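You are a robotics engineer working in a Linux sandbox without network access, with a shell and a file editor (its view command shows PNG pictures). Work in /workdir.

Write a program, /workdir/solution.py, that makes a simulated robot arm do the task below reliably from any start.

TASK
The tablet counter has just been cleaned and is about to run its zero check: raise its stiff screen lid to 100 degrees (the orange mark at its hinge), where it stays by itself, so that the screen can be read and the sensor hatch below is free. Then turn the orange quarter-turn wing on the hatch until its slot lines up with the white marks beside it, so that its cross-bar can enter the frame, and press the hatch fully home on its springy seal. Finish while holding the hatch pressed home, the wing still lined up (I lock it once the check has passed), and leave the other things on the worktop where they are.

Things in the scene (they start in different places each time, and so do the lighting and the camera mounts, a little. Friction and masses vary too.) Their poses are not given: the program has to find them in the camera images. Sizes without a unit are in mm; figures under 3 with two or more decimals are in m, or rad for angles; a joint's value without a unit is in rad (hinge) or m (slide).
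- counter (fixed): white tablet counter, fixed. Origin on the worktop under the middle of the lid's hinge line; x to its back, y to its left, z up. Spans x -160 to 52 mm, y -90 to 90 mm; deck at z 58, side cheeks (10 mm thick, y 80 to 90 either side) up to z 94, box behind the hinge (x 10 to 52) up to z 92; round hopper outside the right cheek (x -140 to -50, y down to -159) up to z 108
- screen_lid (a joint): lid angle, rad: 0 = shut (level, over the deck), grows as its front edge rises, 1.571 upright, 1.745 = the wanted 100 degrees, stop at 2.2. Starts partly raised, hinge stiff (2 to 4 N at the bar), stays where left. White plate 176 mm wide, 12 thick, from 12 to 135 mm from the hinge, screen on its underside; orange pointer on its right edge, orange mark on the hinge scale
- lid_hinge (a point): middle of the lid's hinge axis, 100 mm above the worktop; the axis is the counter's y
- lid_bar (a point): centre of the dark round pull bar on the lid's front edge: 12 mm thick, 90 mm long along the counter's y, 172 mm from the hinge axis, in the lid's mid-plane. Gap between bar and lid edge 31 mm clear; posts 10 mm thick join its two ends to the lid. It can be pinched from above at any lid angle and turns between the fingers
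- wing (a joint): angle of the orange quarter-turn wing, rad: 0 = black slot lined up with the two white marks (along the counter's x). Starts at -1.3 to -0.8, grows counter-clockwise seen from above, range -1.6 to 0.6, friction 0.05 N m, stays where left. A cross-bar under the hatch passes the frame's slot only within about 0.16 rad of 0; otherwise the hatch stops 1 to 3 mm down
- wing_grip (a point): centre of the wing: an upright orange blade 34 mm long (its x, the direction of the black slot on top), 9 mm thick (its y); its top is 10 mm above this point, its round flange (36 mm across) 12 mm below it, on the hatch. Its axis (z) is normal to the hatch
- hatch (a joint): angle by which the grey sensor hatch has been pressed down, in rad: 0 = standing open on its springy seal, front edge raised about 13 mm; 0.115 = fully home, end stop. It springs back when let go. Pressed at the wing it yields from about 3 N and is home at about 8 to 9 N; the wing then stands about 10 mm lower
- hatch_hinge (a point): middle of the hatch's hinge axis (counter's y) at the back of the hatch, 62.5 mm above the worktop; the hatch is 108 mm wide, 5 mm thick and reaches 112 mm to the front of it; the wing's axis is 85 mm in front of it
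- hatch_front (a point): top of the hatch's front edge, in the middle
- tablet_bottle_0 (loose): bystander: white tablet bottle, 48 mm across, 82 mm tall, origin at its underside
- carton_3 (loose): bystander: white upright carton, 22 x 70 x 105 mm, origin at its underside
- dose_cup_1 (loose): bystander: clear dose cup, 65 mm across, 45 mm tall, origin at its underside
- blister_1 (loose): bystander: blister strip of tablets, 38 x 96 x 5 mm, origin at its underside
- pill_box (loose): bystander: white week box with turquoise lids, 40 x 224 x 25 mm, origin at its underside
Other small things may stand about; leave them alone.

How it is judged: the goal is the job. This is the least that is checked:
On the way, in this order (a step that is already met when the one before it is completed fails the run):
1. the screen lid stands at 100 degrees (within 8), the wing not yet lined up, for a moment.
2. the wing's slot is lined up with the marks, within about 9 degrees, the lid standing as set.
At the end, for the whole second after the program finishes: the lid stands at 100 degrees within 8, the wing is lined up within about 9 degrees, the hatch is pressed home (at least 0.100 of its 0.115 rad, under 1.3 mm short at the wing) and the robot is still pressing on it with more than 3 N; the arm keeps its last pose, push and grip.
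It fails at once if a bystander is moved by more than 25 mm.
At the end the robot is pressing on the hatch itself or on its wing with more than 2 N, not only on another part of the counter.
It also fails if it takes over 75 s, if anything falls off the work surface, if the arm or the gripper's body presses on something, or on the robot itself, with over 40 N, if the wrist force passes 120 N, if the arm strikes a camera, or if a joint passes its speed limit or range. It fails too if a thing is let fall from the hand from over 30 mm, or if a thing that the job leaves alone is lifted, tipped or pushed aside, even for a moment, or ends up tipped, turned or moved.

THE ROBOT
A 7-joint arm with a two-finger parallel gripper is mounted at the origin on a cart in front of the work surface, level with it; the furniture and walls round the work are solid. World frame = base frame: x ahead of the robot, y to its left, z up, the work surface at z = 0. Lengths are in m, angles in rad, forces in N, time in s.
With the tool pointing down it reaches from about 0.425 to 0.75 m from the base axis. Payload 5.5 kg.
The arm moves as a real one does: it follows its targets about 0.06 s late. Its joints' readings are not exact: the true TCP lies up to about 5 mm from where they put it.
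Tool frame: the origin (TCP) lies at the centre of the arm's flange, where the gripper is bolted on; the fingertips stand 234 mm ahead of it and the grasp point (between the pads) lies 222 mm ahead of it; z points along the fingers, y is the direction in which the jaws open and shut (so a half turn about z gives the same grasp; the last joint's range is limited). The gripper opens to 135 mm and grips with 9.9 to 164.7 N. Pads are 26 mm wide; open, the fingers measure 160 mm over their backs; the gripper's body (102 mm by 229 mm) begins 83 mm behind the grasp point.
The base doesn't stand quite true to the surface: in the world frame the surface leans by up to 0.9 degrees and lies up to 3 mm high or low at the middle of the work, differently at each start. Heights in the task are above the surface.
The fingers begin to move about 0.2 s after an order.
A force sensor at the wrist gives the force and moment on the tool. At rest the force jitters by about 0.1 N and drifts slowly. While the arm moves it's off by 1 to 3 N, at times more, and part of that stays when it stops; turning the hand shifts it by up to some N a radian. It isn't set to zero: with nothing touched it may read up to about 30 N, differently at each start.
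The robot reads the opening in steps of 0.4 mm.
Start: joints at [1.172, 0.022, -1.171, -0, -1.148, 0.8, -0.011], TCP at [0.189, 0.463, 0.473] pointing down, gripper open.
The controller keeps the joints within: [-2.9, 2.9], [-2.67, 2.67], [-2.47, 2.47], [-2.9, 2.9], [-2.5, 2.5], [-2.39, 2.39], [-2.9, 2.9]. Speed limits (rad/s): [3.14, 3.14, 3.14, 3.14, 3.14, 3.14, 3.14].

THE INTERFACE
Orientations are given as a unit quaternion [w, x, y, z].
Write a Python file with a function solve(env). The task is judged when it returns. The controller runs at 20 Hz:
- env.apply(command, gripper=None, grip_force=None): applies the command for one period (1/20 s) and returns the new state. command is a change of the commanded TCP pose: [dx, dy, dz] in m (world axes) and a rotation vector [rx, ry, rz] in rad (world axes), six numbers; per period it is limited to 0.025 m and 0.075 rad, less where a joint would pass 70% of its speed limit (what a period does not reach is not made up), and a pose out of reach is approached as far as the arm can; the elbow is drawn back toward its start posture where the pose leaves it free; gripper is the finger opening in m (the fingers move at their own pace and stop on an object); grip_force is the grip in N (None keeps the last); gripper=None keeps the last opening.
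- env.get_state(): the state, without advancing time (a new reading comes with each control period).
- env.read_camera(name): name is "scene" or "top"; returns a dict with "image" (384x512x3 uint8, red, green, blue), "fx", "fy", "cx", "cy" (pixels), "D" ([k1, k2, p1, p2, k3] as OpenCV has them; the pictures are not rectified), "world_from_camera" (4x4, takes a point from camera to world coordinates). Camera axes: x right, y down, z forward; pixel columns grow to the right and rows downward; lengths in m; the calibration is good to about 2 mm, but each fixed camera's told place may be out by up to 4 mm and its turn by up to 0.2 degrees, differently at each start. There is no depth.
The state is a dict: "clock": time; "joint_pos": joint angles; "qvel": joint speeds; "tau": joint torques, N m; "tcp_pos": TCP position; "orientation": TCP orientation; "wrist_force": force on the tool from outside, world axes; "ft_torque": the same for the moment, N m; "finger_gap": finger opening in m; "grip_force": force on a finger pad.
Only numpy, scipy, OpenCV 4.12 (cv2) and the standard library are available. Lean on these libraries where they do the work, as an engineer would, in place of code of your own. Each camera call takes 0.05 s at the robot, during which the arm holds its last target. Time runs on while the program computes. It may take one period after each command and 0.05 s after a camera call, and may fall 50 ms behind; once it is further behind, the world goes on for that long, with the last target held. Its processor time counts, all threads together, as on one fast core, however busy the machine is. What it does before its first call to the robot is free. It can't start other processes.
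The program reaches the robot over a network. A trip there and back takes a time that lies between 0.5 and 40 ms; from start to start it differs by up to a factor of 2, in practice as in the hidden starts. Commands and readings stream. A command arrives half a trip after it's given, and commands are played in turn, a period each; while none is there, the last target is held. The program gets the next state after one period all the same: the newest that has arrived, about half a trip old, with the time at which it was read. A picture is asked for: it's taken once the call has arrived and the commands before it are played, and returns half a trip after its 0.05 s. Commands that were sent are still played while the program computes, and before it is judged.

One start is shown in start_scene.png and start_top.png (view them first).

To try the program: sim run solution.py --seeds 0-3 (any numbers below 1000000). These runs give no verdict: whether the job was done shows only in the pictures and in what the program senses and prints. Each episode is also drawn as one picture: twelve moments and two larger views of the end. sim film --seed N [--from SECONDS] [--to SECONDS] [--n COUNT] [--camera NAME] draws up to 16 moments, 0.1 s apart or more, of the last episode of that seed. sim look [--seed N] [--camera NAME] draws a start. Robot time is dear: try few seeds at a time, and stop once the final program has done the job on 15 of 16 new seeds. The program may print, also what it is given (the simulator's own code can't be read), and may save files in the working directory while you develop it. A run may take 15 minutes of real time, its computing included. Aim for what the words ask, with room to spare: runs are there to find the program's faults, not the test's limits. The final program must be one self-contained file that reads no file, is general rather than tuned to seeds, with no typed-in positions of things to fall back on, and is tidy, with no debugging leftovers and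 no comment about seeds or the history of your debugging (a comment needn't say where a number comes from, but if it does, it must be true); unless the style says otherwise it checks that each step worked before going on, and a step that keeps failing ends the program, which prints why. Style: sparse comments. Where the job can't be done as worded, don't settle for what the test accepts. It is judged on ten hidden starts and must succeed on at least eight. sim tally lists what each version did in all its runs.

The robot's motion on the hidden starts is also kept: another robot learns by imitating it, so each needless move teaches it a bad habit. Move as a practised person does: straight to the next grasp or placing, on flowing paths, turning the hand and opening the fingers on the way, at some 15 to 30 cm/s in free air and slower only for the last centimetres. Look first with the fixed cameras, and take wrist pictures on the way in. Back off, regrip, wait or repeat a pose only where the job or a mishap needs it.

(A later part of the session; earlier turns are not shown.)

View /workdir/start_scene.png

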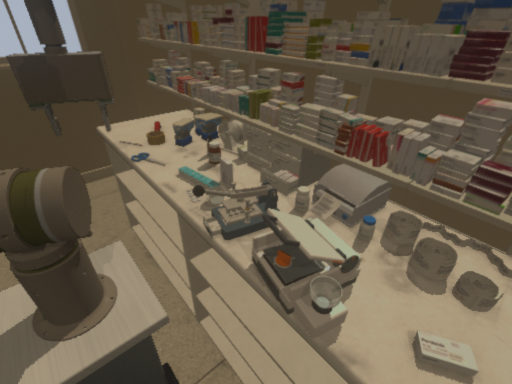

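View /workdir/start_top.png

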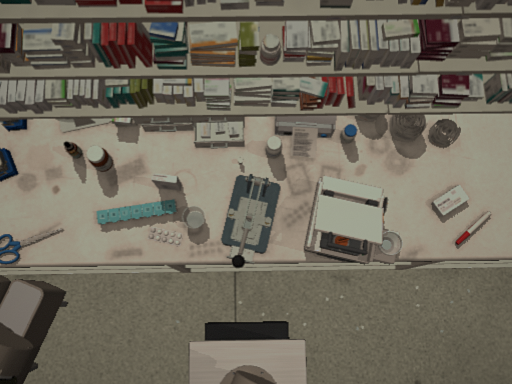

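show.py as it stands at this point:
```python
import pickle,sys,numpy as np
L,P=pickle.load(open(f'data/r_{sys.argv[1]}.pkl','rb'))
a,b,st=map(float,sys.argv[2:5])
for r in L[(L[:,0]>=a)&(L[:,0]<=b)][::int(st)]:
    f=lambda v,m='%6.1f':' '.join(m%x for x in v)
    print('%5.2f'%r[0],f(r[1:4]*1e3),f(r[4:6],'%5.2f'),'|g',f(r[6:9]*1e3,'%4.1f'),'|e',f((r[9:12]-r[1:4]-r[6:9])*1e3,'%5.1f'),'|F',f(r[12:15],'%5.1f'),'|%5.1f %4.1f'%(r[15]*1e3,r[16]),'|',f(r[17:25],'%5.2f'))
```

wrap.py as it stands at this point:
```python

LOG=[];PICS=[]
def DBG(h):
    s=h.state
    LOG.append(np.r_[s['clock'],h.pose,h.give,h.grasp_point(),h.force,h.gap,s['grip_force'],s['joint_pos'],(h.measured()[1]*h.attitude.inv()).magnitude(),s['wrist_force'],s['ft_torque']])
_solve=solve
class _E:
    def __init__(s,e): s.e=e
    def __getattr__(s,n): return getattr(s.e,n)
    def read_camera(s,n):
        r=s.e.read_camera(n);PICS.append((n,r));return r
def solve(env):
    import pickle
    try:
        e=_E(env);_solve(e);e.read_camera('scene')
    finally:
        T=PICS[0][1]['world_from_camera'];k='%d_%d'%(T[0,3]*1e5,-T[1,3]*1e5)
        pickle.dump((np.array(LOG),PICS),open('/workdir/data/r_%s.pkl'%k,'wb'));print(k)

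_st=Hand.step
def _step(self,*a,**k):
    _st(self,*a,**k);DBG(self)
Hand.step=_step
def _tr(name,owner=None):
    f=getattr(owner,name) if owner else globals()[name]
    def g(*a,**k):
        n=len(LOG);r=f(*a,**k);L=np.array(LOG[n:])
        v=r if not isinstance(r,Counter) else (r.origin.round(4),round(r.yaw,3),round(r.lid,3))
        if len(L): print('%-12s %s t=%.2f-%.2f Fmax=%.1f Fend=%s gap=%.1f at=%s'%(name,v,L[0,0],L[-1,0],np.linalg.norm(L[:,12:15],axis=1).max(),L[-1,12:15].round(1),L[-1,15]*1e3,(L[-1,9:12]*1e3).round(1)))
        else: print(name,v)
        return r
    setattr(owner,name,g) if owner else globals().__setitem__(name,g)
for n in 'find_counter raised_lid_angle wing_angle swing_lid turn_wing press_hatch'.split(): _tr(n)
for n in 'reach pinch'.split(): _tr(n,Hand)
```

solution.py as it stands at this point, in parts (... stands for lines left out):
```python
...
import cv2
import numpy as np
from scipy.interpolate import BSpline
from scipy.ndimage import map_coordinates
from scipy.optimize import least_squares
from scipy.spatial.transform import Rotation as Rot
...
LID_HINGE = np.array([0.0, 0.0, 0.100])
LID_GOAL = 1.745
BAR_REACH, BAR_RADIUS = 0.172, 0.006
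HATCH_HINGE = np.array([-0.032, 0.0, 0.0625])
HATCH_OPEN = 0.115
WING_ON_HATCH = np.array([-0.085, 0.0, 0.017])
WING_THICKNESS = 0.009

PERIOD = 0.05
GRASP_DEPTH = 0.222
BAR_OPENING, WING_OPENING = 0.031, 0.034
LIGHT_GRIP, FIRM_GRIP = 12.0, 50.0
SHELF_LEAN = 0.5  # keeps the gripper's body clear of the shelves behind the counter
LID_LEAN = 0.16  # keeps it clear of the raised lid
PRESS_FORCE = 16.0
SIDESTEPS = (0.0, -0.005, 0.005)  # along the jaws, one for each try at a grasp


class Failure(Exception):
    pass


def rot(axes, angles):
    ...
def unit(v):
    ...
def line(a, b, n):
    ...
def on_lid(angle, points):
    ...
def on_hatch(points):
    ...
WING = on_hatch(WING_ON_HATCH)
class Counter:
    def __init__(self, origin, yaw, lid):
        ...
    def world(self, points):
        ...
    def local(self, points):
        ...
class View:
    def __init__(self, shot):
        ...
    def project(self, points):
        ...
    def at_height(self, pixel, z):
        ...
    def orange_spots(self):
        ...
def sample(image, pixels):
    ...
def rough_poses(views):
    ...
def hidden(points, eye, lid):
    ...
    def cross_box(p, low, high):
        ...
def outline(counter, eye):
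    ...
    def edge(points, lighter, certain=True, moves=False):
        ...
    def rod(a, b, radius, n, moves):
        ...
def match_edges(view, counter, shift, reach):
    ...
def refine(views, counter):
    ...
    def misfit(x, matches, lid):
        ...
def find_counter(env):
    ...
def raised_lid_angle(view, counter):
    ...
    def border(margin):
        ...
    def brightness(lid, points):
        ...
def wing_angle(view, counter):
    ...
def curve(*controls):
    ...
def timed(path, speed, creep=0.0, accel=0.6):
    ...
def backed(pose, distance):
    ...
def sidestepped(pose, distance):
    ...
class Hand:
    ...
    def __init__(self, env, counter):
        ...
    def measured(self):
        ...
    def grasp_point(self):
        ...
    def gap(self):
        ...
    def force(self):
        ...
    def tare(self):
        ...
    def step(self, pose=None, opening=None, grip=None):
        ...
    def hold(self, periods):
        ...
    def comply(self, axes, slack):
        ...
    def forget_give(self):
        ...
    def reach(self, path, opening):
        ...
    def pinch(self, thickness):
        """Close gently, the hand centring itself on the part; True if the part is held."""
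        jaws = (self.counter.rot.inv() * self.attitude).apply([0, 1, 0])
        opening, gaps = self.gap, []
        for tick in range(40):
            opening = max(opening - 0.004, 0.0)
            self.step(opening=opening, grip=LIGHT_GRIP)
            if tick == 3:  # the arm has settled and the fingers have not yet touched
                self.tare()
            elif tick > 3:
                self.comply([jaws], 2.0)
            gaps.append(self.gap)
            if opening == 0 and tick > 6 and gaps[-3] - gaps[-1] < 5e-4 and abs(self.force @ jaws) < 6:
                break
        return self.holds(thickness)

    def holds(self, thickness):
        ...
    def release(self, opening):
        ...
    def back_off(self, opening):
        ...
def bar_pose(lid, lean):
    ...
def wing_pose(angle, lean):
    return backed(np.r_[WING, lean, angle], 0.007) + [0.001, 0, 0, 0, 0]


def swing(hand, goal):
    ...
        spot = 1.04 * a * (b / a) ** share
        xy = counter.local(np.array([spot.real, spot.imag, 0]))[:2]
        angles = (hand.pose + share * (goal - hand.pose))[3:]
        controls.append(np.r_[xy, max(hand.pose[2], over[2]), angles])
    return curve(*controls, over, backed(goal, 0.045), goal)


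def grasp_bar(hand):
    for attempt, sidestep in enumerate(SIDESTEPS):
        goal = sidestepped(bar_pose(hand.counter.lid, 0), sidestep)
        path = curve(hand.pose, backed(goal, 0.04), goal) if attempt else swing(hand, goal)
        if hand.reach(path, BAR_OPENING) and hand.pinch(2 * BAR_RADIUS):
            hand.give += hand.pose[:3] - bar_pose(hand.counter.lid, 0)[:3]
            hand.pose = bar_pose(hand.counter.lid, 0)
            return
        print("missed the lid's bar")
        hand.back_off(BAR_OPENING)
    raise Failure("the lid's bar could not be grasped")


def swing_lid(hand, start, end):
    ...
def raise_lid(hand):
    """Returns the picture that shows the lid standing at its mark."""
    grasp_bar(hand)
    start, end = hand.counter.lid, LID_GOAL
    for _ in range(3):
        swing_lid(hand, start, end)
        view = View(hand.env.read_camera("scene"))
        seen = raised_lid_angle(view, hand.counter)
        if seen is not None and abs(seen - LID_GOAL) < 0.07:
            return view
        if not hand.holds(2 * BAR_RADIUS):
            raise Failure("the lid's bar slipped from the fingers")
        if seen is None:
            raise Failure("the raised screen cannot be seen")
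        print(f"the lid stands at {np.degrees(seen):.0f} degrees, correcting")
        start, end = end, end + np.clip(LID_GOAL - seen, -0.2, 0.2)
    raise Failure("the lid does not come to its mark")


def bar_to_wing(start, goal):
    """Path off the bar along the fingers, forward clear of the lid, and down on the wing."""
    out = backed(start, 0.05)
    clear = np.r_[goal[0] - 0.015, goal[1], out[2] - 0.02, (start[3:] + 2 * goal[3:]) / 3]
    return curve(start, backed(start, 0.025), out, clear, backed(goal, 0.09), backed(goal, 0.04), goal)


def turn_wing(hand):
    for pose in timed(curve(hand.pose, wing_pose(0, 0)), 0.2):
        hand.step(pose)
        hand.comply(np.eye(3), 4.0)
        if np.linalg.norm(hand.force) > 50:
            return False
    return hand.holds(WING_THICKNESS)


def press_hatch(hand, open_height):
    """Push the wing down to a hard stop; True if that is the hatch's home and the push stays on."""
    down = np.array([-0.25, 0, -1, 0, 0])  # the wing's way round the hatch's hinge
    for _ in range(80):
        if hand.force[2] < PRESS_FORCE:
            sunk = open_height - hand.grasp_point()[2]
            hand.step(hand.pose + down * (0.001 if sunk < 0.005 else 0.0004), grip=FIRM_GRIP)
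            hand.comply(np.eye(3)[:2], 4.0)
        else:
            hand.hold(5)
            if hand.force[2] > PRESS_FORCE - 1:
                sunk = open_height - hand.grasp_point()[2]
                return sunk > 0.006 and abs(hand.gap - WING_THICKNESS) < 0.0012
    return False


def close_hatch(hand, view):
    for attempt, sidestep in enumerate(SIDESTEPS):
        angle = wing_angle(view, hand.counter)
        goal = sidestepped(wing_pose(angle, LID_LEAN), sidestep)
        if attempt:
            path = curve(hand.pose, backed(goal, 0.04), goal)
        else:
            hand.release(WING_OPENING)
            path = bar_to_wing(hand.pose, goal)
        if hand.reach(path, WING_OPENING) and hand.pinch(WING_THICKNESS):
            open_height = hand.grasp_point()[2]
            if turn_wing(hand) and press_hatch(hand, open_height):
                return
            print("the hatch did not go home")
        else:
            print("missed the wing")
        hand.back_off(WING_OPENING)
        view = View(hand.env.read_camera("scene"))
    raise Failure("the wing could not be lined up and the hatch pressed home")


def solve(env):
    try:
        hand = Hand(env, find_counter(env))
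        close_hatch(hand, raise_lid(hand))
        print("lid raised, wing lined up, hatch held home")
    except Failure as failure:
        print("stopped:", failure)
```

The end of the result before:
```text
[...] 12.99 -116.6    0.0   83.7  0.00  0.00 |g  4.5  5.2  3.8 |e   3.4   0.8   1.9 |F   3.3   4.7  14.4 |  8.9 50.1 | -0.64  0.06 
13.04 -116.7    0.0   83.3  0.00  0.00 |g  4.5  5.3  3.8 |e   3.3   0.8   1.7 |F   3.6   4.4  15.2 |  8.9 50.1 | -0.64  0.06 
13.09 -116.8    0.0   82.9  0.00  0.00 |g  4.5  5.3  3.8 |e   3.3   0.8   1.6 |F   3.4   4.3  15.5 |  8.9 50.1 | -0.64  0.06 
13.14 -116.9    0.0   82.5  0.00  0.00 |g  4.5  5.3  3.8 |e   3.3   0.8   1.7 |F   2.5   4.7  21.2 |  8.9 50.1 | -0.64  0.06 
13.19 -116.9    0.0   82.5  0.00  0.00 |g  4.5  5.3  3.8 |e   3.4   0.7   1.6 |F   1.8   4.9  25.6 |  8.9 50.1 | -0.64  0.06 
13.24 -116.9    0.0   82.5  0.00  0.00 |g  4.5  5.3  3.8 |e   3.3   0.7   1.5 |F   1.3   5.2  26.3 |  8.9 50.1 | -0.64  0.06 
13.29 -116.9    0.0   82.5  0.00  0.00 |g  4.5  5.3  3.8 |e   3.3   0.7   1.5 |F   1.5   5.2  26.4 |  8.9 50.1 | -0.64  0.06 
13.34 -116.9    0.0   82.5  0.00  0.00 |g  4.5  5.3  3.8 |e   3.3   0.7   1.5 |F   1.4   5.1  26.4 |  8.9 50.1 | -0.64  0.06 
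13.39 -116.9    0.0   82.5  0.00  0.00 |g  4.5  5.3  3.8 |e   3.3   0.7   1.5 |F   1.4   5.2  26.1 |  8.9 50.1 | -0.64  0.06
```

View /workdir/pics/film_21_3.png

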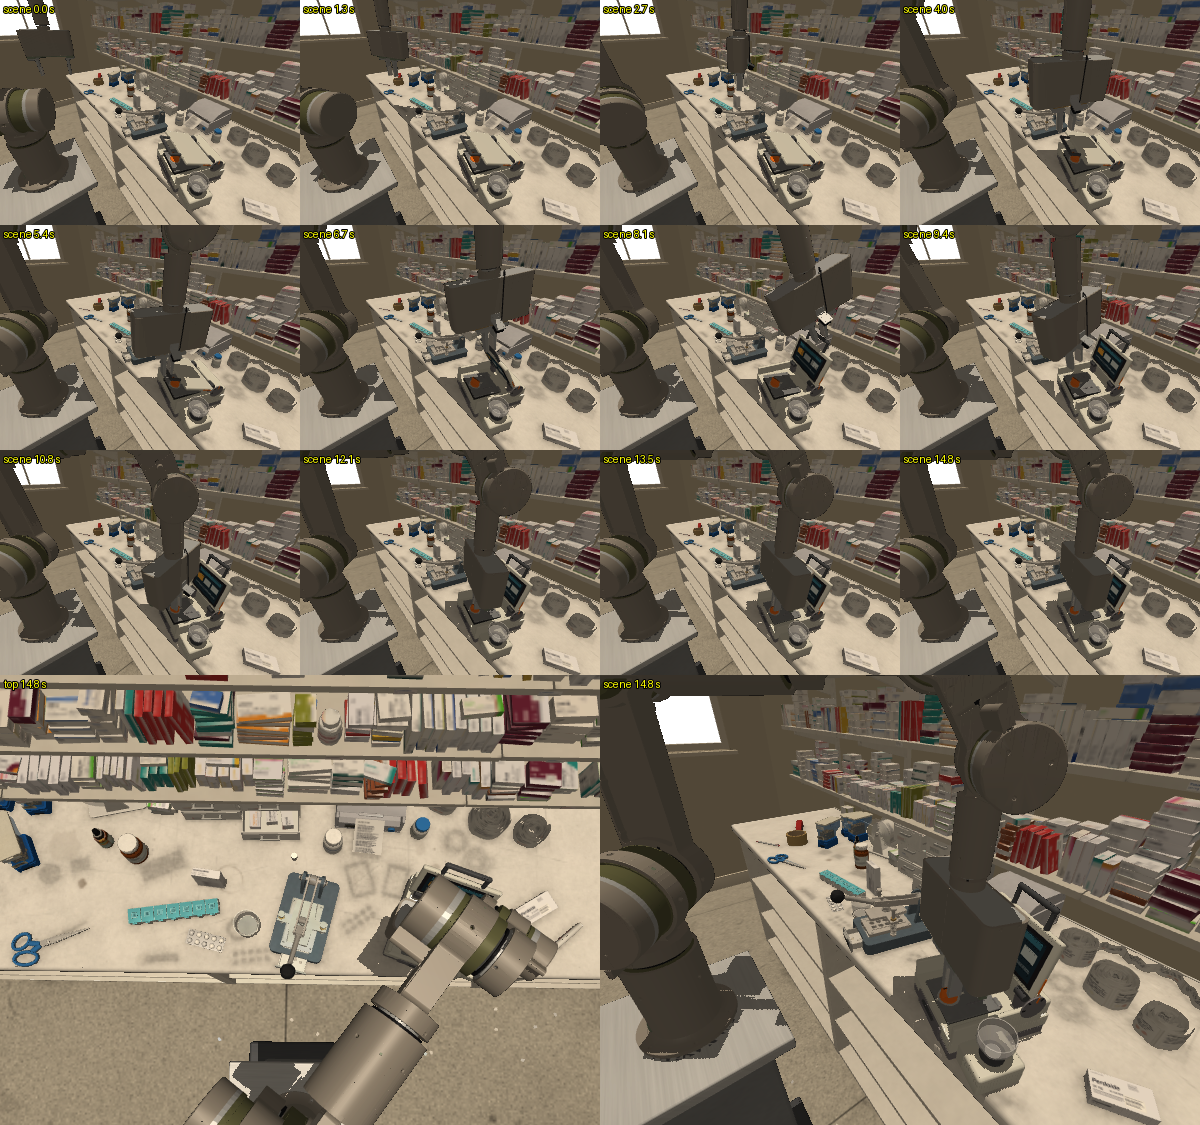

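```bash
cd /workdir; python3 - <<'E'
s=open('solution.py').read()
def R(a,b):
    global s
    assert s.count(a)==1,a
    s=s.replace(a,b)
R("12.0, 50.0","12.0, 32.0")
R("PRESS_FORCE = 16.0","PRESS_FORCE = 20.0  # well above what the seal and the pads' friction resist with")
R("        jaws = (self.counter.rot.inv() * self.attitude).apply([0, 1, 0])\n        opening, gaps","        opening, gaps")
R("self.comply([jaws], 2.0)","self.comply(np.eye(3), 2.0)")
R("gaps[-3] - gaps[-1] < 5e-4 and abs(self.force @ jaws) < 6:","gaps[-3] - gaps[-1] < 5e-4:")
R("""            hand.give += hand.pose[:3] - bar_pose(hand.counter.lid, 0)[:3]
            hand.pose = bar_pose(hand.counter.lid, 0)
            return
""","""            seen = bar_pose(hand.counter.lid, 0)
            hand.give += (hand.pose - seen)[:3]
            hand.pose = seen
            return hand.grasp_point()[0] - seen[0]
""")
R("def grasp_bar(hand):\n",'def grasp_bar(hand):\n    """Returns how much further back the hand finds the bar than the cameras did."""\n')
R("""    grasp_bar(hand)
    start""","    start")
R("def close_hatch(hand, view):","def close_hatch(hand, view, offset):")
R("""            path = curve(hand.pose, backed(goal, 0.04), goal)
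        else:
            hand.release(WING_OPENING)
            path = bar_to_wing(hand.pose, goal)
""","""            path = curve(hand.pose, backed(goal, 0.04), goal)
        else:
            hand.release(WING_OPENING)
            path = bar_to_wing(hand.pose, goal)
""")
R("sidestepped(wing_pose(angle, LID_LEAN), sidestep)","sidestepped(wing_pose(angle, LID_LEAN), sidestep) + [offset, 0, 0, 0, 0]")
R("def turn_wing(hand):\n    for pose in timed(curve(hand.pose, wing_pose(0, 0)), 0.2):","def turn_wing(hand):\n    for pose in timed(curve(hand.pose, np.r_[hand.pose[:3], 0, 0]), 0.2):")
R("        close_hatch(hand, raise_lid(hand))\n","        offset = grasp_bar(hand)\n        view = raise_lid(hand)\n        close_hatch(hand, view, offset)\n")
R("sunk > 0.006","sunk > 0.005")
R("(0.001 if sunk < 0.005 else 0.0004)","(0.001 if sunk < 0.005 else 0.0003)")
open('solution.py','w').write(s)
s=open('wrap.py').read()
R("'find_counter raised","'find_counter grasp_bar raised")
open('wrap.py','w').write(s)
E
cat solution.py wrap.py > dev.py; sim run dev.py --seeds 4-9 | grep -v drawn
```

```text
seed 4: ran (14.44 s, 0.12 s of it while the program computed)
  peaks (forces smoothed over 0.04 s; joint_speed as a share of its limit): {'wrist_N': 26.87, 'joint_speed': 0.31}
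  printed:
    find_counter (array([ 0.5714, -0.3122,  0.0045]), np.float64(-0.519), np.float64(0.493))
    reach        True t=0.30-4.65 Fmax=3.3 Fend=[ 0.4  3.2 -0. ] gap=31.0 at=[-151.8    0.4  180.8]
    pinch        True t=4.70-5.25 Fmax=23.2 Fend=[ 9.1  1.4 -8.1] gap=11.8 at=[-145.6    0.4  178.3]
    grasp_bar    0.005950474317519411 t=0.30-5.25 Fmax=23.2 Fend=[ 9.1  1.4 -8.1] gap=11.8 at=[-145.6    0.4  178.3]
    swing_lid    None t=5.30-7.25 Fmax=24.6 Fend=[-3.  -2.9 -0.2] gap=11.8 at=[ 31.7  -1.1 267.1]
    raised_lid_angle 1.7300000000000004
    wing_angle -1.0999999999999996
    reach        True t=7.67-9.57 Fmax=2.5 Fend=[ 0.4 -0.6  0. ] gap=33.9 at=[-109.    -0.3   99.8]
    pinch        True t=9.62-10.22 Fmax=12.7 Fend=[ 4.3  2.1 -3.3] gap=11.4 at=[-106.1    0.7   97.2]
    turn_wing    True t=10.27-11.67 Fmax=23.8 Fend=[ 6.9 10.1  1.9] gap=8.9 at=[-103.3    4.7   95.9]
    press_hatch  True t=11.72-13.07 Fmax=26.8 Fend=[ 1.7  3.8 26.3] gap=8.9 at=[-105.7    4.9   87.7]
    lid raised, wing lined up, hatch held home
    9067_55048
seed 5: ran (14.25 s, 0.05 s of it while the program computed)
  peaks (forces smoothed over 0.04 s; joint_speed as a share of its limit): {'wrist_N': 26.32, 'joint_speed': 0.31}
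  printed:
    find_counter (array([ 0.565 , -0.2831, -0.0022]), np.float64(-0.454), np.float64(0.375))
    reach        True t=0.23-4.42 Fmax=2.7 Fend=[1.3 2.4 0.5] gap=31.0 at=[-160.4    0.5  161.9]
    pinch        True t=4.47-5.03 Fmax=10.0 Fend=[ 3.8  0.8 -4.3] gap=11.8 at=[-156.7    0.4  159.6]
    grasp_bar    0.00338831383848906 t=0.23-5.03 Fmax=10.0 Fend=[ 3.8  0.8 -4.3] gap=11.8 at=[-156.7    0.4  159.6]
    swing_lid    None t=5.08-7.12 Fmax=22.5 Fend=[-3.8  1.4  0.3] gap=11.8 at=[ 28.6  -2.9 267.8]
    raised_lid_angle 1.7100000000000004
    wing_angle -1.0799999999999996
    reach        True t=7.53-9.43 Fmax=2.6 Fend=[-0.4 -0.2 -1.3] gap=33.9 at=[-111.5    0.8   99.5]
    pinch        True t=9.48-10.08 Fmax=14.7 Fend=[ 1.8 14.3 -1.7] gap=11.1 at=[-109.1   -0.    97.1]
    turn_wing    True t=10.13-11.48 Fmax=27.3 Fend=[6.1 8.3 2.6] gap=8.9 at=[-106.3    4.5   95.8]
    press_hatch  True t=11.53-12.88 Fmax=26.4 Fend=[ 1.3  4.6 26. ] gap=8.9 at=[-108.8    4.8   87.4]
    lid raised, wing lined up, hatch held home
    8027_55305
seed 6: ran (14.27 s, 0.16 s of it while the program computed)
  peaks (forces smoothed over 0.04 s; joint_speed as a share of its limit): {'wrist_N': 24.19, 'joint_speed': 0.3}
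  printed:
    find_counter (array([ 0.5519, -0.3319,  0.0043]), np.float64(-0.414), np.float64(0.569))
    reach        True t=0.33-4.73 Fmax=2.6 Fend=[-0.2  1.5  0.4] gap=31.0 at=[-145.1    0.5  192.3]
    pinch        True t=4.78-5.33 Fmax=14.1 Fend=[ 2.6  5.6 -2.7] gap=11.8 at=[-142.5    0.2  189.3]
    grasp_bar    0.002330454831543677 t=0.33-5.33 Fmax=14.1 Fend=[ 2.6  5.6 -2.7] gap=11.8 at=[-142.5    0.2  189.3]
    swing_lid    None t=5.38-7.23 Fmax=25.2 Fend=[-2.4 -5.4  0.7] gap=11.8 at=[ 29.5  -1.7 268.5]
    raised_lid_angle 1.7400000000000004
    wing_angle -0.9999999999999996
    reach        True t=7.65-9.55 Fmax=3.0 Fend=[-0.5  0.5  0.2] gap=33.9 at=[-1.125e+02  1.000e-01  1.000e+02]
    pinch        True t=9.60-10.20 Fmax=14.6 Fend=[ 2.7  3.5 -1.5] gap=11.1 at=[-110.2    0.5   97.1]
    turn_wing    True t=10.25-11.55 Fmax=26.7 Fend=[6.4 7.3 3.2] gap=8.9 at=[-108.5    3.2   95.8]
    press_hatch  True t=11.60-12.90 Fmax=24.5 Fend=[ 1.9  5.2 23.8] gap=8.9 at=[-111.     3.4   87.3]
    lid raised, wing lined up, hatch held home
    9739_54794
seed 7: ran (14.19 s, 0.08 s of it while the program computed)
  peaks (forces smoothed over 0.04 s; joint_speed as a share of its limit): {'wrist_N': 26.01, 'joint_speed': 0.31}
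  printed:
    find_counter (array([ 0.5547, -0.273 , -0.0028]), np.float64(-0.475), np.float64(0.415))
    reach        True t=0.25-4.45 Fmax=3.5 Fend=[ 0.2  3.2 -0.7] gap=31.0 at=[-157.7    0.5  168.6]
    pinch        True t=4.50-5.05 Fmax=14.3 Fend=[ 2.7  2.3 -2.7] gap=11.8 at=[-155.     0.2  166. ]
    grasp_bar    0.0023961737485190537 t=0.25-5.05 Fmax=14.3 Fend=[ 2.7  2.3 -2.7] gap=11.8 at=[-155.     0.2  166. ]
    swing_lid    None t=5.10-7.10 Fmax=22.5 Fend=[-2.7  4.3  0.7] gap=11.8 at=[ 31.4  -1.2 269.2]
    raised_lid_angle 1.7300000000000004
    wing_angle -0.8199999999999994
    reach        True t=7.52-9.52 Fmax=2.5 Fend=[0.3 0.2 0.2] gap=33.9 at=[-112.4    0.6   99.8]
    pinch        True t=9.57-10.17 Fmax=13.9 Fend=[ 3.1  3.2 -1.4] gap=11.1 at=[-109.9    1.3   97.1]
    turn_wing    True t=10.22-11.32 Fmax=27.0 Fend=[7.  8.4 2.9] gap=8.9 at=[-108.8    3.8   95.8]
    press_hatch  True t=11.37-12.82 Fmax=26.0 Fend=[ 1.9  2.9 25.7] gap=8.9 at=[-111.3    4.2   87. ]
    lid raised, wing lined up, hatch held home
    5712_57402
seed 8: ran (13.97 s, 0.05 s of it while the program computed)
  peaks (forces smoothed over 0.04 s; joint_speed as a share of its limit): {'wrist_N': 25.9, 'joint_speed': 0.29}
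  printed:
    find_counter (array([ 0.5354, -0.2613,  0.004 ]), np.float64(-0.266), np.float64(0.545))
    reach        True t=0.23-4.38 Fmax=3.9 Fend=[-1.5  2.9  0. ] gap=31.0 at=[-147.2    0.5  188.8]
    pinch        True t=4.42-4.97 Fmax=24.0 Fend=[11.9 15.6 -8.1] gap=11.8 at=[-142.2   -0.5  186.2]
    grasp_bar    0.004920651118096003 t=0.23-4.97 Fmax=24.0 Fend=[11.9 15.6 -8.1] gap=11.8 at=[-142.2   -0.5  186.2]
    swing_lid    None t=5.03-6.88 Fmax=23.1 Fend=[-2.8 -4.7  0.9] gap=11.8 at=[ 31.   -1.3 268.5]
    raised_lid_angle 1.7400000000000004
    wing_angle -1.0999999999999996
    reach        True t=7.29-9.19 Fmax=2.6 Fend=[-0.8  0.2  0.2] gap=33.9 at=[-1.10e+02  1.00e-01  9.99e+01]
    pinch        True t=9.24-9.84 Fmax=24.8 Fend=[ 6.   3.5 -1.4] gap=10.7 at=[-106.8    0.7   97.3]
    turn_wing    True t=9.89-11.29 Fmax=27.3 Fend=[6.6 7.6 2.1] gap=8.9 at=[-104.3    4.6   95.9]
    press_hatch  True t=11.34-12.59 Fmax=25.6 Fend=[ 2.   5.1 25. ] gap=8.9 at=[-106.8    4.8   87.7]
    lid raised, wing lined up, hatch held home
    6103_55373
seed 9: ran (14.57 s)
  peaks (forces smoothed over 0.04 s; joint_speed as a share of its limit): {'wrist_N': 26.5, 'joint_speed': 0.3}
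  printed:
    find_counter (array([ 5.743e-01, -3.359e-01,  1.000e-04]), np.float64(-0.285), np.float64(0.504))
    reach        True t=0.17-4.58 Fmax=2.5 Fend=[ 0.2  2.5 -0.2] gap=31.0 at=[-150.3    0.4  184.1]
    pinch        True t=4.62-5.17 Fmax=13.4 Fend=[ 2.7 11.3 -0.3] gap=11.8 at=[-149.4   -0.4  179.6]
    grasp_bar    0.0012707382878342777 t=0.17-5.17 Fmax=13.4 Fend=[ 2.7 11.3 -0.3] gap=11.8 at=[-149.4   -0.4  179.6]
    swing_lid    None t=5.22-7.12 Fmax=26.8 Fend=[-2.7 -5.5 -1.2] gap=11.8 at=[ 28.6   0.8 268.4]
    raised_lid_angle 1.7000000000000004
    wing_angle -0.7999999999999994
    reach        True t=7.54-9.54 Fmax=3.1 Fend=[0.4 0.5 0.9] gap=33.9 at=[-1.134e+02  1.000e-01  9.980e+01]
    pinch        True t=9.59-10.19 Fmax=5.5 Fend=[-0.4 -0.4  1.5] gap=11.4 at=[-113.2   -0.7   96.3]
    turn_wing    True t=10.24-11.34 Fmax=26.2 Fend=[ 2.2 -2.8  3.1] gap=8.9 at=[-112.5   -0.4   94.9]
    press_hatch  True t=11.39-13.19 Fmax=24.8 Fend=[ 0.8 -6.1 24. ] gap=8.9 at=[-115.4   -0.3   84.9]
    lid raised, wing lined up, hatch held home
    7730_53874
6 run
```

```bash
cd /workdir; python3 show.py 7730_53874 10.1 14 1| cut -c1-112
```

```text
10.14 -113.3    0.0   96.1  0.16 -0.80 |g -0.1 -0.0  0.0 |e   0.3  -0.7   0.3 |F  -1.0   0.1   1.7 | 11.4 11.6 |
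10.19 -113.3    0.0   96.1  0.16 -0.80 |g -0.1 -0.0  0.0 |e   0.2  -0.7   0.3 |F  -0.4  -0.4   1.5 | 11.4 11.6 |
10.24 -113.3    0.0   96.1  0.16 -0.79 |g -0.1 -0.0  0.0 |e   0.3  -0.7   0.2 |F  -2.1   0.3   2.1 | 11.4 11.6 |
10.29 -113.3    0.0   96.1  0.16 -0.78 |g -0.1 -0.0  0.0 |e   0.3  -0.7   0.2 |F  -2.9   0.7   2.5 | 11.4 11.6 |
10.34 -113.3    0.0   96.1  0.15 -0.76 |g -0.1 -0.0  0.0 |e   0.1  -0.5  -0.5 |F  -5.3  -4.9   7.7 | 11.4 12.0 |
10.39 -113.3    0.0   96.1  0.15 -0.74 |g -0.1 -0.1  0.1 |e   0.1  -0.6  -1.3 |F -10.1  -0.6  24.1 | 11.4 13.6 |
10.44 -113.3    0.0   96.1  0.14 -0.70 |g -0.3 -0.1  0.7 |e   0.3  -0.6  -1.9 |F  -7.6  -1.7  19.3 | 11.1 13.2 |
10.49 -113.3    0.0   96.1  0.13 -0.66 |g -0.4 -0.1  1.2 |e   0.4  -0.6  -2.3 |F  -5.2  -2.2  13.3 | 11.1 12.3 |
10.54 -113.3    0.0   96.1  0.12 -0.62 |g -0.4 -0.1  1.5 |e   0.4  -0.6  -2.4 |F  -2.8  -3.0   8.9 | 10.7 11.9 |
10.59 -113.3    0.0   96.1  0.11 -0.57 |g -0.4 -0.1  1.6 |e   0.5  -0.6  -2.5 |F  -1.7  -3.2   6.3 | 10.7 11.7 |
10.64 -113.3    0.0   96.1  0.10 -0.52 |g -0.4 -0.1  1.7 |e   0.6  -0.5  -2.5 |F  -0.4  -3.0   4.5 | 10.7 11.7 |
10.69 -113.3    0.0   96.1  0.09 -0.47 |g -0.4 -0.1  1.7 |e   0.6  -0.5  -2.6 |F  -0.7  -3.6   4.1 | 10.3 11.6 |
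10.74 -113.3    0.0   96.1  0.08 -0.42 |g -0.4 -0.1  1.7 |e   0.7  -0.5  -2.6 |F   0.4  -3.0   4.0 | 10.3 11.7 |
10.79 -113.3    0.0   96.1  0.08 -0.38 |g -0.4 -0.1  1.7 |e   0.8  -0.5  -2.7 |F  -0.1  -3.5   3.9 | 10.0 11.8 |
10.84 -113.3    0.0   96.1  0.07 -0.33 |g -0.4 -0.1  1.7 |e   0.9  -0.5  -2.7 |F   0.8  -3.3   4.1 | 10.0 11.6 |
10.89 -113.3    0.0   96.1  0.06 -0.28 |g -0.4 -0.1  1.7 |e   0.9  -0.5  -2.7 |F   1.2  -3.3   3.7 |  9.6 11.9 |
10.94 -113.3    0.0   96.1  0.05 -0.23 |g -0.4 -0.1  1.7 |e   1.0  -0.5  -2.7 |F   1.5  -3.5   3.5 |  9.6 11.9 |
10.99 -113.3    0.0   96.1  0.04 -0.18 |g -0.4 -0.1  1.7 |e   1.0  -0.4  -2.7 |F   1.2  -2.7   3.4 |  9.2 11.9 |
11.04 -113.3    0.0   96.1  0.03 -0.14 |g -0.4 -0.1  1.7 |e   1.1  -0.4  -2.8 |F   0.8  -2.6   2.9 |  9.2 12.0 |
11.09 -113.3    0.0   96.1  0.02 -0.10 |g -0.4 -0.1  1.7 |e   1.1  -0.4  -2.8 |F   1.0  -2.3   4.2 |  9.2 12.0 |
11.14 -113.3    0.0   96.1  0.01 -0.06 |g -0.4 -0.1  1.7 |e   1.2  -0.4  -2.8 |F   1.1  -2.8   3.9 |  9.2 12.0 |
11.19 -113.3    0.0   96.1  0.01 -0.04 |g -0.4 -0.1  1.7 |e   1.2  -0.4  -2.8 |F   1.9  -2.8   3.8 |  8.9 12.0 |
11.24 -113.3    0.0   96.1  0.00 -0.02 |g -0.4 -0.1  1.7 |e   1.2  -0.4  -2.8 |F   2.2  -2.8   3.4 |  8.9 12.0 |
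11.29 -113.3    0.0   96.1  0.00 -0.01 |g -0.4 -0.1  1.7 |e   1.2  -0.3  -2.9 |F   1.8  -2.8   3.9 |  8.9 12.0 |
11.34 -113.3    0.0   96.1  0.00  0.00 |g -0.4 -0.1  1.7 |e   1.3  -0.3  -2.8 |F   2.2  -2.8   3.1 |  8.9 12.0 |
11.39 -113.6    0.0   95.1  0.00  0.00 |g -0.4 -0.1  1.7 |e   1.6  -0.3  -1.5 |F   4.2  -3.2   2.6 |  8.9 32.0 |
11.44 -113.8    0.0   94.1  0.00  0.00 |g -0.4 -0.1  1.7 |e   1.8  -0.3  -0.5 |F   4.5  -3.1   2.3 |  8.9 32.0 |
11.49 -114.1    0.0   93.1  0.00  0.00 |g -0.4 -0.1  1.7 |e   2.0  -0.3   0.5 |F   4.2  -3.0   2.5 |  8.9 32.0 |
11.54 -114.3    0.0   92.1  0.00  0.00 |g -0.4 -0.1  1.7 |e   2.3  -0.3   1.5 |F   4.5  -3.0   2.6 |  8.9 32.0 |
11.59 -114.6    0.0   91.1  0.00  0.00 |g -0.4 -0.1  1.7 |e   2.5  -0.3   2.5 |F   4.3  -3.0   2.0 |  8.9 32.0 |
11.64 -114.8    0.0   90.1  0.00  0.00 |g -0.4 -0.1  1.7 |e   2.8  -0.3   3.5 |F   4.3  -3.0   2.3 |  8.9 32.0 |
11.69 -115.1    0.0   89.1  0.00  0.00 |g -0.4 -0.1  1.7 |e   2.9  -0.2   4.3 |F   7.6  -4.4   2.9 |  8.9 32.0 |
11.74 -115.3    0.0   88.1  0.00  0.00 |g -0.3 -0.1  1.7 |e   2.9  -0.2   4.7 |F   7.9  -5.5   5.5 |  8.9 32.0 |
11.79 -115.6    0.0   87.1  0.00  0.00 |g -0.1 -0.1  1.7 |e   2.8  -0.1   5.0 |F   8.6  -7.5   5.5 |  8.9 32.0 |
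11.84 -115.8    0.0   86.1  0.00  0.00 |g  0.0 -0.2  1.7 |e   2.6  -0.1   5.2 |F   7.7  -4.2   6.5 |  8.9 32.0 |
11.89 -116.1    0.0   85.1  0.00  0.00 |g  0.1 -0.2  1.7 |e   2.5  -0.1   5.3 |F   6.8  -5.7   7.7 |  8.9 32.0 |
11.94 -116.3    0.0   84.1  0.00  0.00 |g  0.2 -0.3  1.7 |e   2.3  -0.0   5.4 |F   6.6  -5.5   8.2 |  8.9 32.0 |
11.99 -116.4    0.0   83.8  0.00  0.00 |g  0.3 -0.3  1.7 |e   2.0   0.0   4.8 |F   5.9  -6.0   8.8 |  8.9 32.0 |
12.04 -116.5    0.0   83.5  0.00  0.00 |g  0.3 -0.4  1.7 |e   1.9   0.1   4.5 |F   5.5  -6.1   9.0 |  8.9 32.0 |
12.09 -116.6    0.0   83.2  0.00  0.00 |g  0.4 -0.4  1.7 |e   1.9   0.1   4.6 |F   4.9  -5.8   9.4 |  8.9 32.0 |
12.14 -116.6    0.0   82.9  0.00  0.00 |g  0.4 -0.5  1.7 |e   1.9   0.2   4.7 |F   5.0  -5.8   9.7 |  8.9 32.0 |
12.19 -116.7    0.0   82.6  0.00  0.00 |g  0.4 -0.6  1.7 |e   1.8   0.2   4.7 |F   4.7  -6.0   9.7 |  8.9 32.0 |
12.24 -116.8    0.0   82.3  0.00  0.00 |g  0.5 -0.6  1.7 |e   1.8   0.3   4.8 |F   4.4  -6.0   9.9 |  8.9 32.0 |
12.29 -116.9    0.0   82.0  0.00  0.00 |g  0.5 -0.7  1.7 |e   1.8   0.3   4.8 |F   4.3  -6.0  10.1 |  8.9 32.0 |
12.34 -116.9    0.0   81.7  0.00  0.00 |g  0.5 -0.7  1.7 |e   1.8   0.4   4.8 |F   4.2  -5.8  10.5 |  8.9 32.0 |
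12.39 -117.0    0.0   81.4  0.00  0.00 |g  0.5 -0.8  1.7 |e   1.8   0.5   4.8 |F   4.1  -5.9  10.8 |  8.9 32.0 |
12.44 -117.1    0.0   81.1  0.00  0.00 |g  0.5 -0.8  1.7 |e   1.8   0.5   4.9 |F   3.9  -6.3  10.9 |  8.9 32.0 |
12.49 -117.2    0.0   80.8  0.00  0.00 |g  0.5 -0.9  1.7 |e   1.8   0.6   4.9 |F   3.8  -6.4  11.2 |  8.9 32.0 |
12.54 -117.2    0.0   80.5  0.00  0.00 |g  0.5 -1.0  1.7 |e   1.8   0.7   4.9 |F   3.6  -6.5  11.4 |  8.9 32.0 |
12.59 -117.3    0.0   80.2  0.00  0.00 |g  0.5 -1.1  1.7 |e   1.8   0.8   4.9 |F   3.6  -6.5  11.7 |  8.9 32.0 |
12.64 -117.4    0.0   79.9  0.00  0.00 |g  0.5 -1.1  1.7 |e   1.8   0.8   4.9 |F   3.4  -6.6  11.6 |  8.9 32.0 |
12.69 -117.5    0.0   79.6  0.00  0.00 |g  0.5 -1.2  1.7 |e   1.8   0.9   4.9 |F   3.4  -6.7  12.0 |  8.9 32.0 |
12.74 -117.5    0.0   79.3  0.00  0.00 |g  0.5 -1.3  1.7 |e   1.8   1.0   4.9 |F   3.4  -6.9  12.1 |  8.9 32.0 |
12.79 -117.6    0.0   79.0  0.00  0.00 |g  0.5 -1.4  1.7 |e   1.8   1.0   4.9 |F   3.0  -7.0  12.0 |  8.9 32.0 |
12.84 -117.7    0.0   78.7  0.00  0.00 |g  0.5 -1.5  1.7 |e   1.8   1.2   4.9 |F   2.8  -6.9  13.0 |  8.9 32.0 |
12.89 -117.8    0.0   78.4  0.00  0.00 |g  0.5 -1.6  1.7 |e   1.9   1.2   5.1 |F   2.2  -6.6  17.8 |  8.9 32.0 |
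12.94 -117.8    0.0   78.1  0.00  0.00 |g  0.5 -1.6  1.7 |e   2.0   1.3   5.3 |F   1.5  -6.3  20.8 |  8.9 32.0 |
12.99 -117.8    0.0   78.1  0.00  0.00 |g  0.5 -1.7  1.7 |e   1.9   1.4   5.2 |F   1.2  -6.3  23.6 |  8.9 32.0 |
13.04 -117.8    0.0   78.1  0.00  0.00 |g  0.5 -1.7  1.7 |e   2.0   1.4   5.2 |F   0.7  -6.1  23.9 |  8.9 32.0 |
13.09 -117.8    0.0   78.1  0.00  0.00 |g  0.5 -1.7  1.7 |e   2.0   1.4   5.2 |F   1.0  -6.0  23.9 |  8.9 32.0 |
13.14 -117.8    0.0   78.1  0.00  0.00 |g  0.5 -1.7  1.7 |e   2.0   1.4   5.2 |F   0.8  -6.0  23.9 |  8.9 32.0 |
13.19 -117.8    0.0   78.1  0.00  0.00 |g  0.5 -1.7  1.7 |e   2.0   1.4   5.2 |F   0.8  -6.1  24.0 |  8.9 32.0 |
```

```bash
cd /workdir; python3 - <<'E'
s=open('solution.py').read()
def R(a,b):
    global s
    assert s.count(a)==1,a
    s=s.replace(a,b)
R("SIDESTEPS = (","HAND_EYE = 0.003  # the hand meets the bar about this much further back than the cameras put it\nLID_LAG = 0.02  # the loaded arm trails its target by about this lid angle\nSIDESTEPS = (")
R("LID_LEAN = 0.16","LID_LEAN = 0.18")
R("+ [0.001, 0, 0, 0, 0]","+ [0.003, 0, 0, 0, 0]")
R("""    for attempt, sidestep in enumerate(SIDESTEPS):
        goal = sidestepped(bar_pose(hand.counter.lid, 0), sidestep)
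""","""    seen = bar_pose(hand.counter.lid, 0)
    for attempt, sidestep in enumerate(SIDESTEPS):
        goal = sidestepped(seen, HAND_EYE + sidestep)
""")
R("            seen = bar_pose(hand.counter.lid, 0)\n            hand.give","            hand.give")
R("hand.counter.lid, LID_GOAL\n","hand.counter.lid, LID_GOAL + LID_LAG\n")
R("""    for pose in timed(curve(hand.pose, np.r_[hand.pose[:3], 0, 0]), 0.2):
""","""    eased = hand.pose + [0, 0, 0.002, 0, 0]  # so that the hatch is not forced on its frame while turning
    for pose in timed(curve(hand.pose, eased, np.r_[eased[:3], 0, 0]), 0.2):
""")
R("else 0.0003","else 0.0004")
open('solution.py','w').write(s)
E
cat solution.py wrap.py > dev.py; sim run dev.py --seeds 10,12,15 | grep -v drawn
# fault injection: strike the bar, stop the lid short, strike the wing
cat solution.py wrap.py | sed 's/^HAND_EYE = 0.003/HAND_EYE = 0.0135/; s/^LID_LAG = 0.02/LID_LAG = -0.15/; s/+ \[0.003, 0, 0, 0, 0\]/+ [0.0165, 0, 0, 0, 0]/' > fault.py; sim run fault.py --seeds 7 | grep -v drawn
```

```text
seed 10: ran (14.32 s, 0.12 s of it while the program computed)
  peaks (forces smoothed over 0.04 s; joint_speed as a share of its limit): {'wrist_N': 27.88, 'joint_speed': 0.31}
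  printed:
    find_counter (array([ 0.5754, -0.3456,  0.0023]), np.float64(-0.498), np.float64(0.479))
    reach        True t=0.29-4.74 Fmax=2.0 Fend=[ 0.2  1.3 -1. ] gap=31.0 at=[-149.8    0.4  178.8]
    pinch        True t=4.79-5.34 Fmax=8.1 Fend=[-4.   6.2  0. ] gap=11.8 at=[-148.7    0.2  176.2]
    grasp_bar    0.003963253631675184 t=0.29-5.34 Fmax=8.1 Fend=[-4.   6.2  0. ] gap=11.8 at=[-148.7    0.2  176.2]
    swing_lid    None t=5.39-7.34 Fmax=24.8 Fend=[-2.3 -5.3  1.2] gap=11.8 at=[ 34.2  -1.1 267.8]
    raised_lid_angle 1.7600000000000005
    wing_angle -1.2199999999999998
    reach        True t=7.75-9.65 Fmax=2.4 Fend=[-0.3 -0.8 -0.5] gap=33.9 at=[-109.1    0.    99.3]
    pinch        True t=9.70-10.30 Fmax=12.0 Fend=[-5.4  0.1  4.2] gap=11.4 at=[-109.3   -0.5   95.5]
    turn_wing    True t=10.35-11.85 Fmax=11.4 Fend=[4.3 6.2 2.2] gap=8.9 at=[-106.4    2.4   96.2]
    press_hatch  True t=11.90-12.95 Fmax=27.8 Fend=[ 0.3  5.2 27.3] gap=8.9 at=[-109.2    2.5   86.9]
    lid raised, wing lined up, hatch held home
    6643_55635
seed 12: ran (14.15 s, 0.15 s of it while the program computed)
  peaks (forces smoothed over 0.04 s; joint_speed as a share of its limit): {'wrist_N': 29.65, 'joint_speed': 0.31}
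  printed:
    find_counter (array([ 5.343e-01, -2.647e-01,  5.000e-04]), np.float64(-0.493), np.float64(0.402))
    reach        True t=0.32-4.47 Fmax=2.2 Fend=[0.1 1.3 0.3] gap=31.0 at=[-155.6    0.5  166.7]
    pinch        True t=4.52-5.12 Fmax=26.4 Fend=[-11.2   3.2   1. ] gap=11.8 at=[-156.6   -0.3  164. ]
    grasp_bar    0.0016626400584267287 t=0.32-5.12 Fmax=26.4 Fend=[-11.2   3.2   1. ] gap=11.8 at=[-156.6   -0.3  164. ]
    swing_lid    None t=5.17-7.22 Fmax=24.5 Fend=[-2.6 -2.4  0.7] gap=11.8 at=[ 34.7  -0.5 267.6]
    raised_lid_angle 1.7600000000000005
    wing_angle -1.1399999999999997
    reach        True t=7.63-9.53 Fmax=2.5 Fend=[-0.5 -0.1  0.1] gap=33.9 at=[-111.5   -0.3   99.9]
    pinch        True t=9.58-10.18 Fmax=27.4 Fend=[-15.7  -1.4  12.3] gap=11.8 at=[-112.6   -1.3   94.6]
    turn_wing    True t=10.23-11.68 Fmax=20.6 Fend=[4.4 7.7 1.8] gap=8.9 at=[-109.8    1.6   96.9]
    press_hatch  True t=11.73-12.78 Fmax=29.5 Fend=[ 0.8  9.1 28. ] gap=8.9 at=[-112.6    1.6   86.6]
    lid raised, wing lined up, hatch held home
    8546_55526
seed 15: ran (14.12 s, 0.07 s of it while the program computed)
  peaks (forces smoothed over 0.04 s; joint_speed as a share of its limit): {'wrist_N': 25.64, 'joint_speed': 0.31}
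  printed:
    find_counter (array([ 0.558 , -0.2831, -0.004 ]), np.float64(-0.549), np.float64(0.477))
    reach        True t=0.23-4.48 Fmax=3.1 Fend=[-0.1  2.3 -0.2] gap=31.0 at=[-150.     0.4  178.5]
    pinch        True t=4.53-5.08 Fmax=23.3 Fend=[-12.6   6.2   2.3] gap=12.2 at=[-1.506e+02 -1.000e-01  1.753e+02]
    grasp_bar    0.0022438555420384865 t=0.23-5.08 Fmax=23.3 Fend=[-12.6   6.2   2.3] gap=12.2 at=[-1.506e+02 -1.000e-01  1.753e+02]
    swing_lid    None t=5.13-7.08 Fmax=25.6 Fend=[-2.4  4.5  0.7] gap=11.8 at=[3.470e+01 2.000e-01 2.694e+02]
    raised_lid_angle 1.7800000000000005
    wing_angle -1.1999999999999997
    reach        True t=7.50-9.40 Fmax=3.0 Fend=[ 0.2  0.4 -0.8] gap=33.9 at=[-111.    -0.5   99.7]
    pinch        True t=9.45-10.05 Fmax=9.4 Fend=[-4.3 -3.5  3.6] gap=11.4 at=[-110.7   -0.4   95.9]
    turn_wing    True t=10.10-11.60 Fmax=14.5 Fend=[6.2 9.9 3.2] gap=8.9 at=[-106.4    4.3   96.3]
    press_hatch  True t=11.65-12.75 Fmax=25.9 Fend=[ 1.8  3.5 25.5] gap=8.9 at=[-109.     4.7   87.3]
    lid raised, wing lined up, hatch held home
    5486_56587
3 run
seed 7: ran (21.45 s, 0.08 s of it while the program computed)
  peaks (forces smoothed over 0.04 s; joint_speed as a share of its limit): {'wrist_N': 37.01, 'joint_speed': 0.42}
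  printed:
    find_counter (array([ 0.5547, -0.273 , -0.0028]), np.float64(-0.475), np.float64(0.415))
    reach        False t=0.25-4.30 Fmax=9.2 Fend=[-7.1  3.7  4.5] gap=31.0 at=[-146.5    0.5  176. ]
    missed the lid's bar
    reach        True t=5.05-5.85 Fmax=3.7 Fend=[-1.2  0.7  0. ] gap=31.0 at=[-149.6   -0.5  167.6]
    pinch        True t=5.90-6.70 Fmax=26.2 Fend=[-1.3  2.8 -3. ] gap=11.8 at=[-153.7   -0.5  166.9]
    grasp_bar    0.0036863410779535977 t=0.25-6.70 Fmax=26.2 Fend=[-1.3  2.8 -3. ] gap=11.8 at=[-153.7   -0.5  166.9]
    swing_lid    None t=6.75-8.60 Fmax=15.1 Fend=[-2.9  4.1  1.5] gap=11.8 at=[  8.4  -1.2 272.7]
    raised_lid_angle 1.6000000000000003
    the lid stands at 92 degrees, correcting
    swing_lid    None t=8.72-9.17 Fmax=7.4 Fend=[-2.7  2.7 -0.4] gap=11.8 at=[ 33.6  -1.1 270.5]
    raised_lid_angle 1.7500000000000004
    wing_angle -0.7999999999999994
    reach        True t=9.58-11.53 Fmax=2.0 Fend=[-1.  -1.1 -0. ] gap=33.9 at=[-95.9   0.5  99.9]
    pinch        False t=11.58-12.13 Fmax=26.3 Fend=[-3.7 -5.7 -0.7] gap=15.1 at=[-96.6  -3.9  95.3]
    missed the wing
    wing_angle -0.11999999999999877
    reach        True t=13.19-14.39 Fmax=2.0 Fend=[-0.4  0.4 -1.4] gap=33.9 at=[-96.6  -4.9 100.4]
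    pinch        True t=14.44-15.04 Fmax=16.3 Fend=[ 2.  11.9 -3.6] gap=12.2 at=[-94.7  -2.6  97. ]
    turn_wing    True t=15.09-15.59 Fmax=21.3 Fend=[ 4.9 10.2 -1.3] gap=12.9 at=[-93.6  -1.7  94.8]
    press_hatch  False t=15.64-16.29 Fmax=39.3 Fend=[ 0.7  5.2 34.1] gap=11.8 at=[-93.7  -0.9  92.5]
    the hatch did not go home
    wing_angle -0.4999999999999991
    reach        True t=17.36-18.46 Fmax=2.1 Fend=[ 0.  -1.1 -0.8] gap=33.9 at=[-93.5   4.3 100.8]
    pinch        False t=18.51-19.06 Fmax=18.1 Fend=[ -0.4 -14.2   1.1] gap=14.0 at=[-92.7   1.8  98.1]
    missed the wing
    stopped: the wing could not be lined up and the hatch pressed home
    5712_57402
1 run
```

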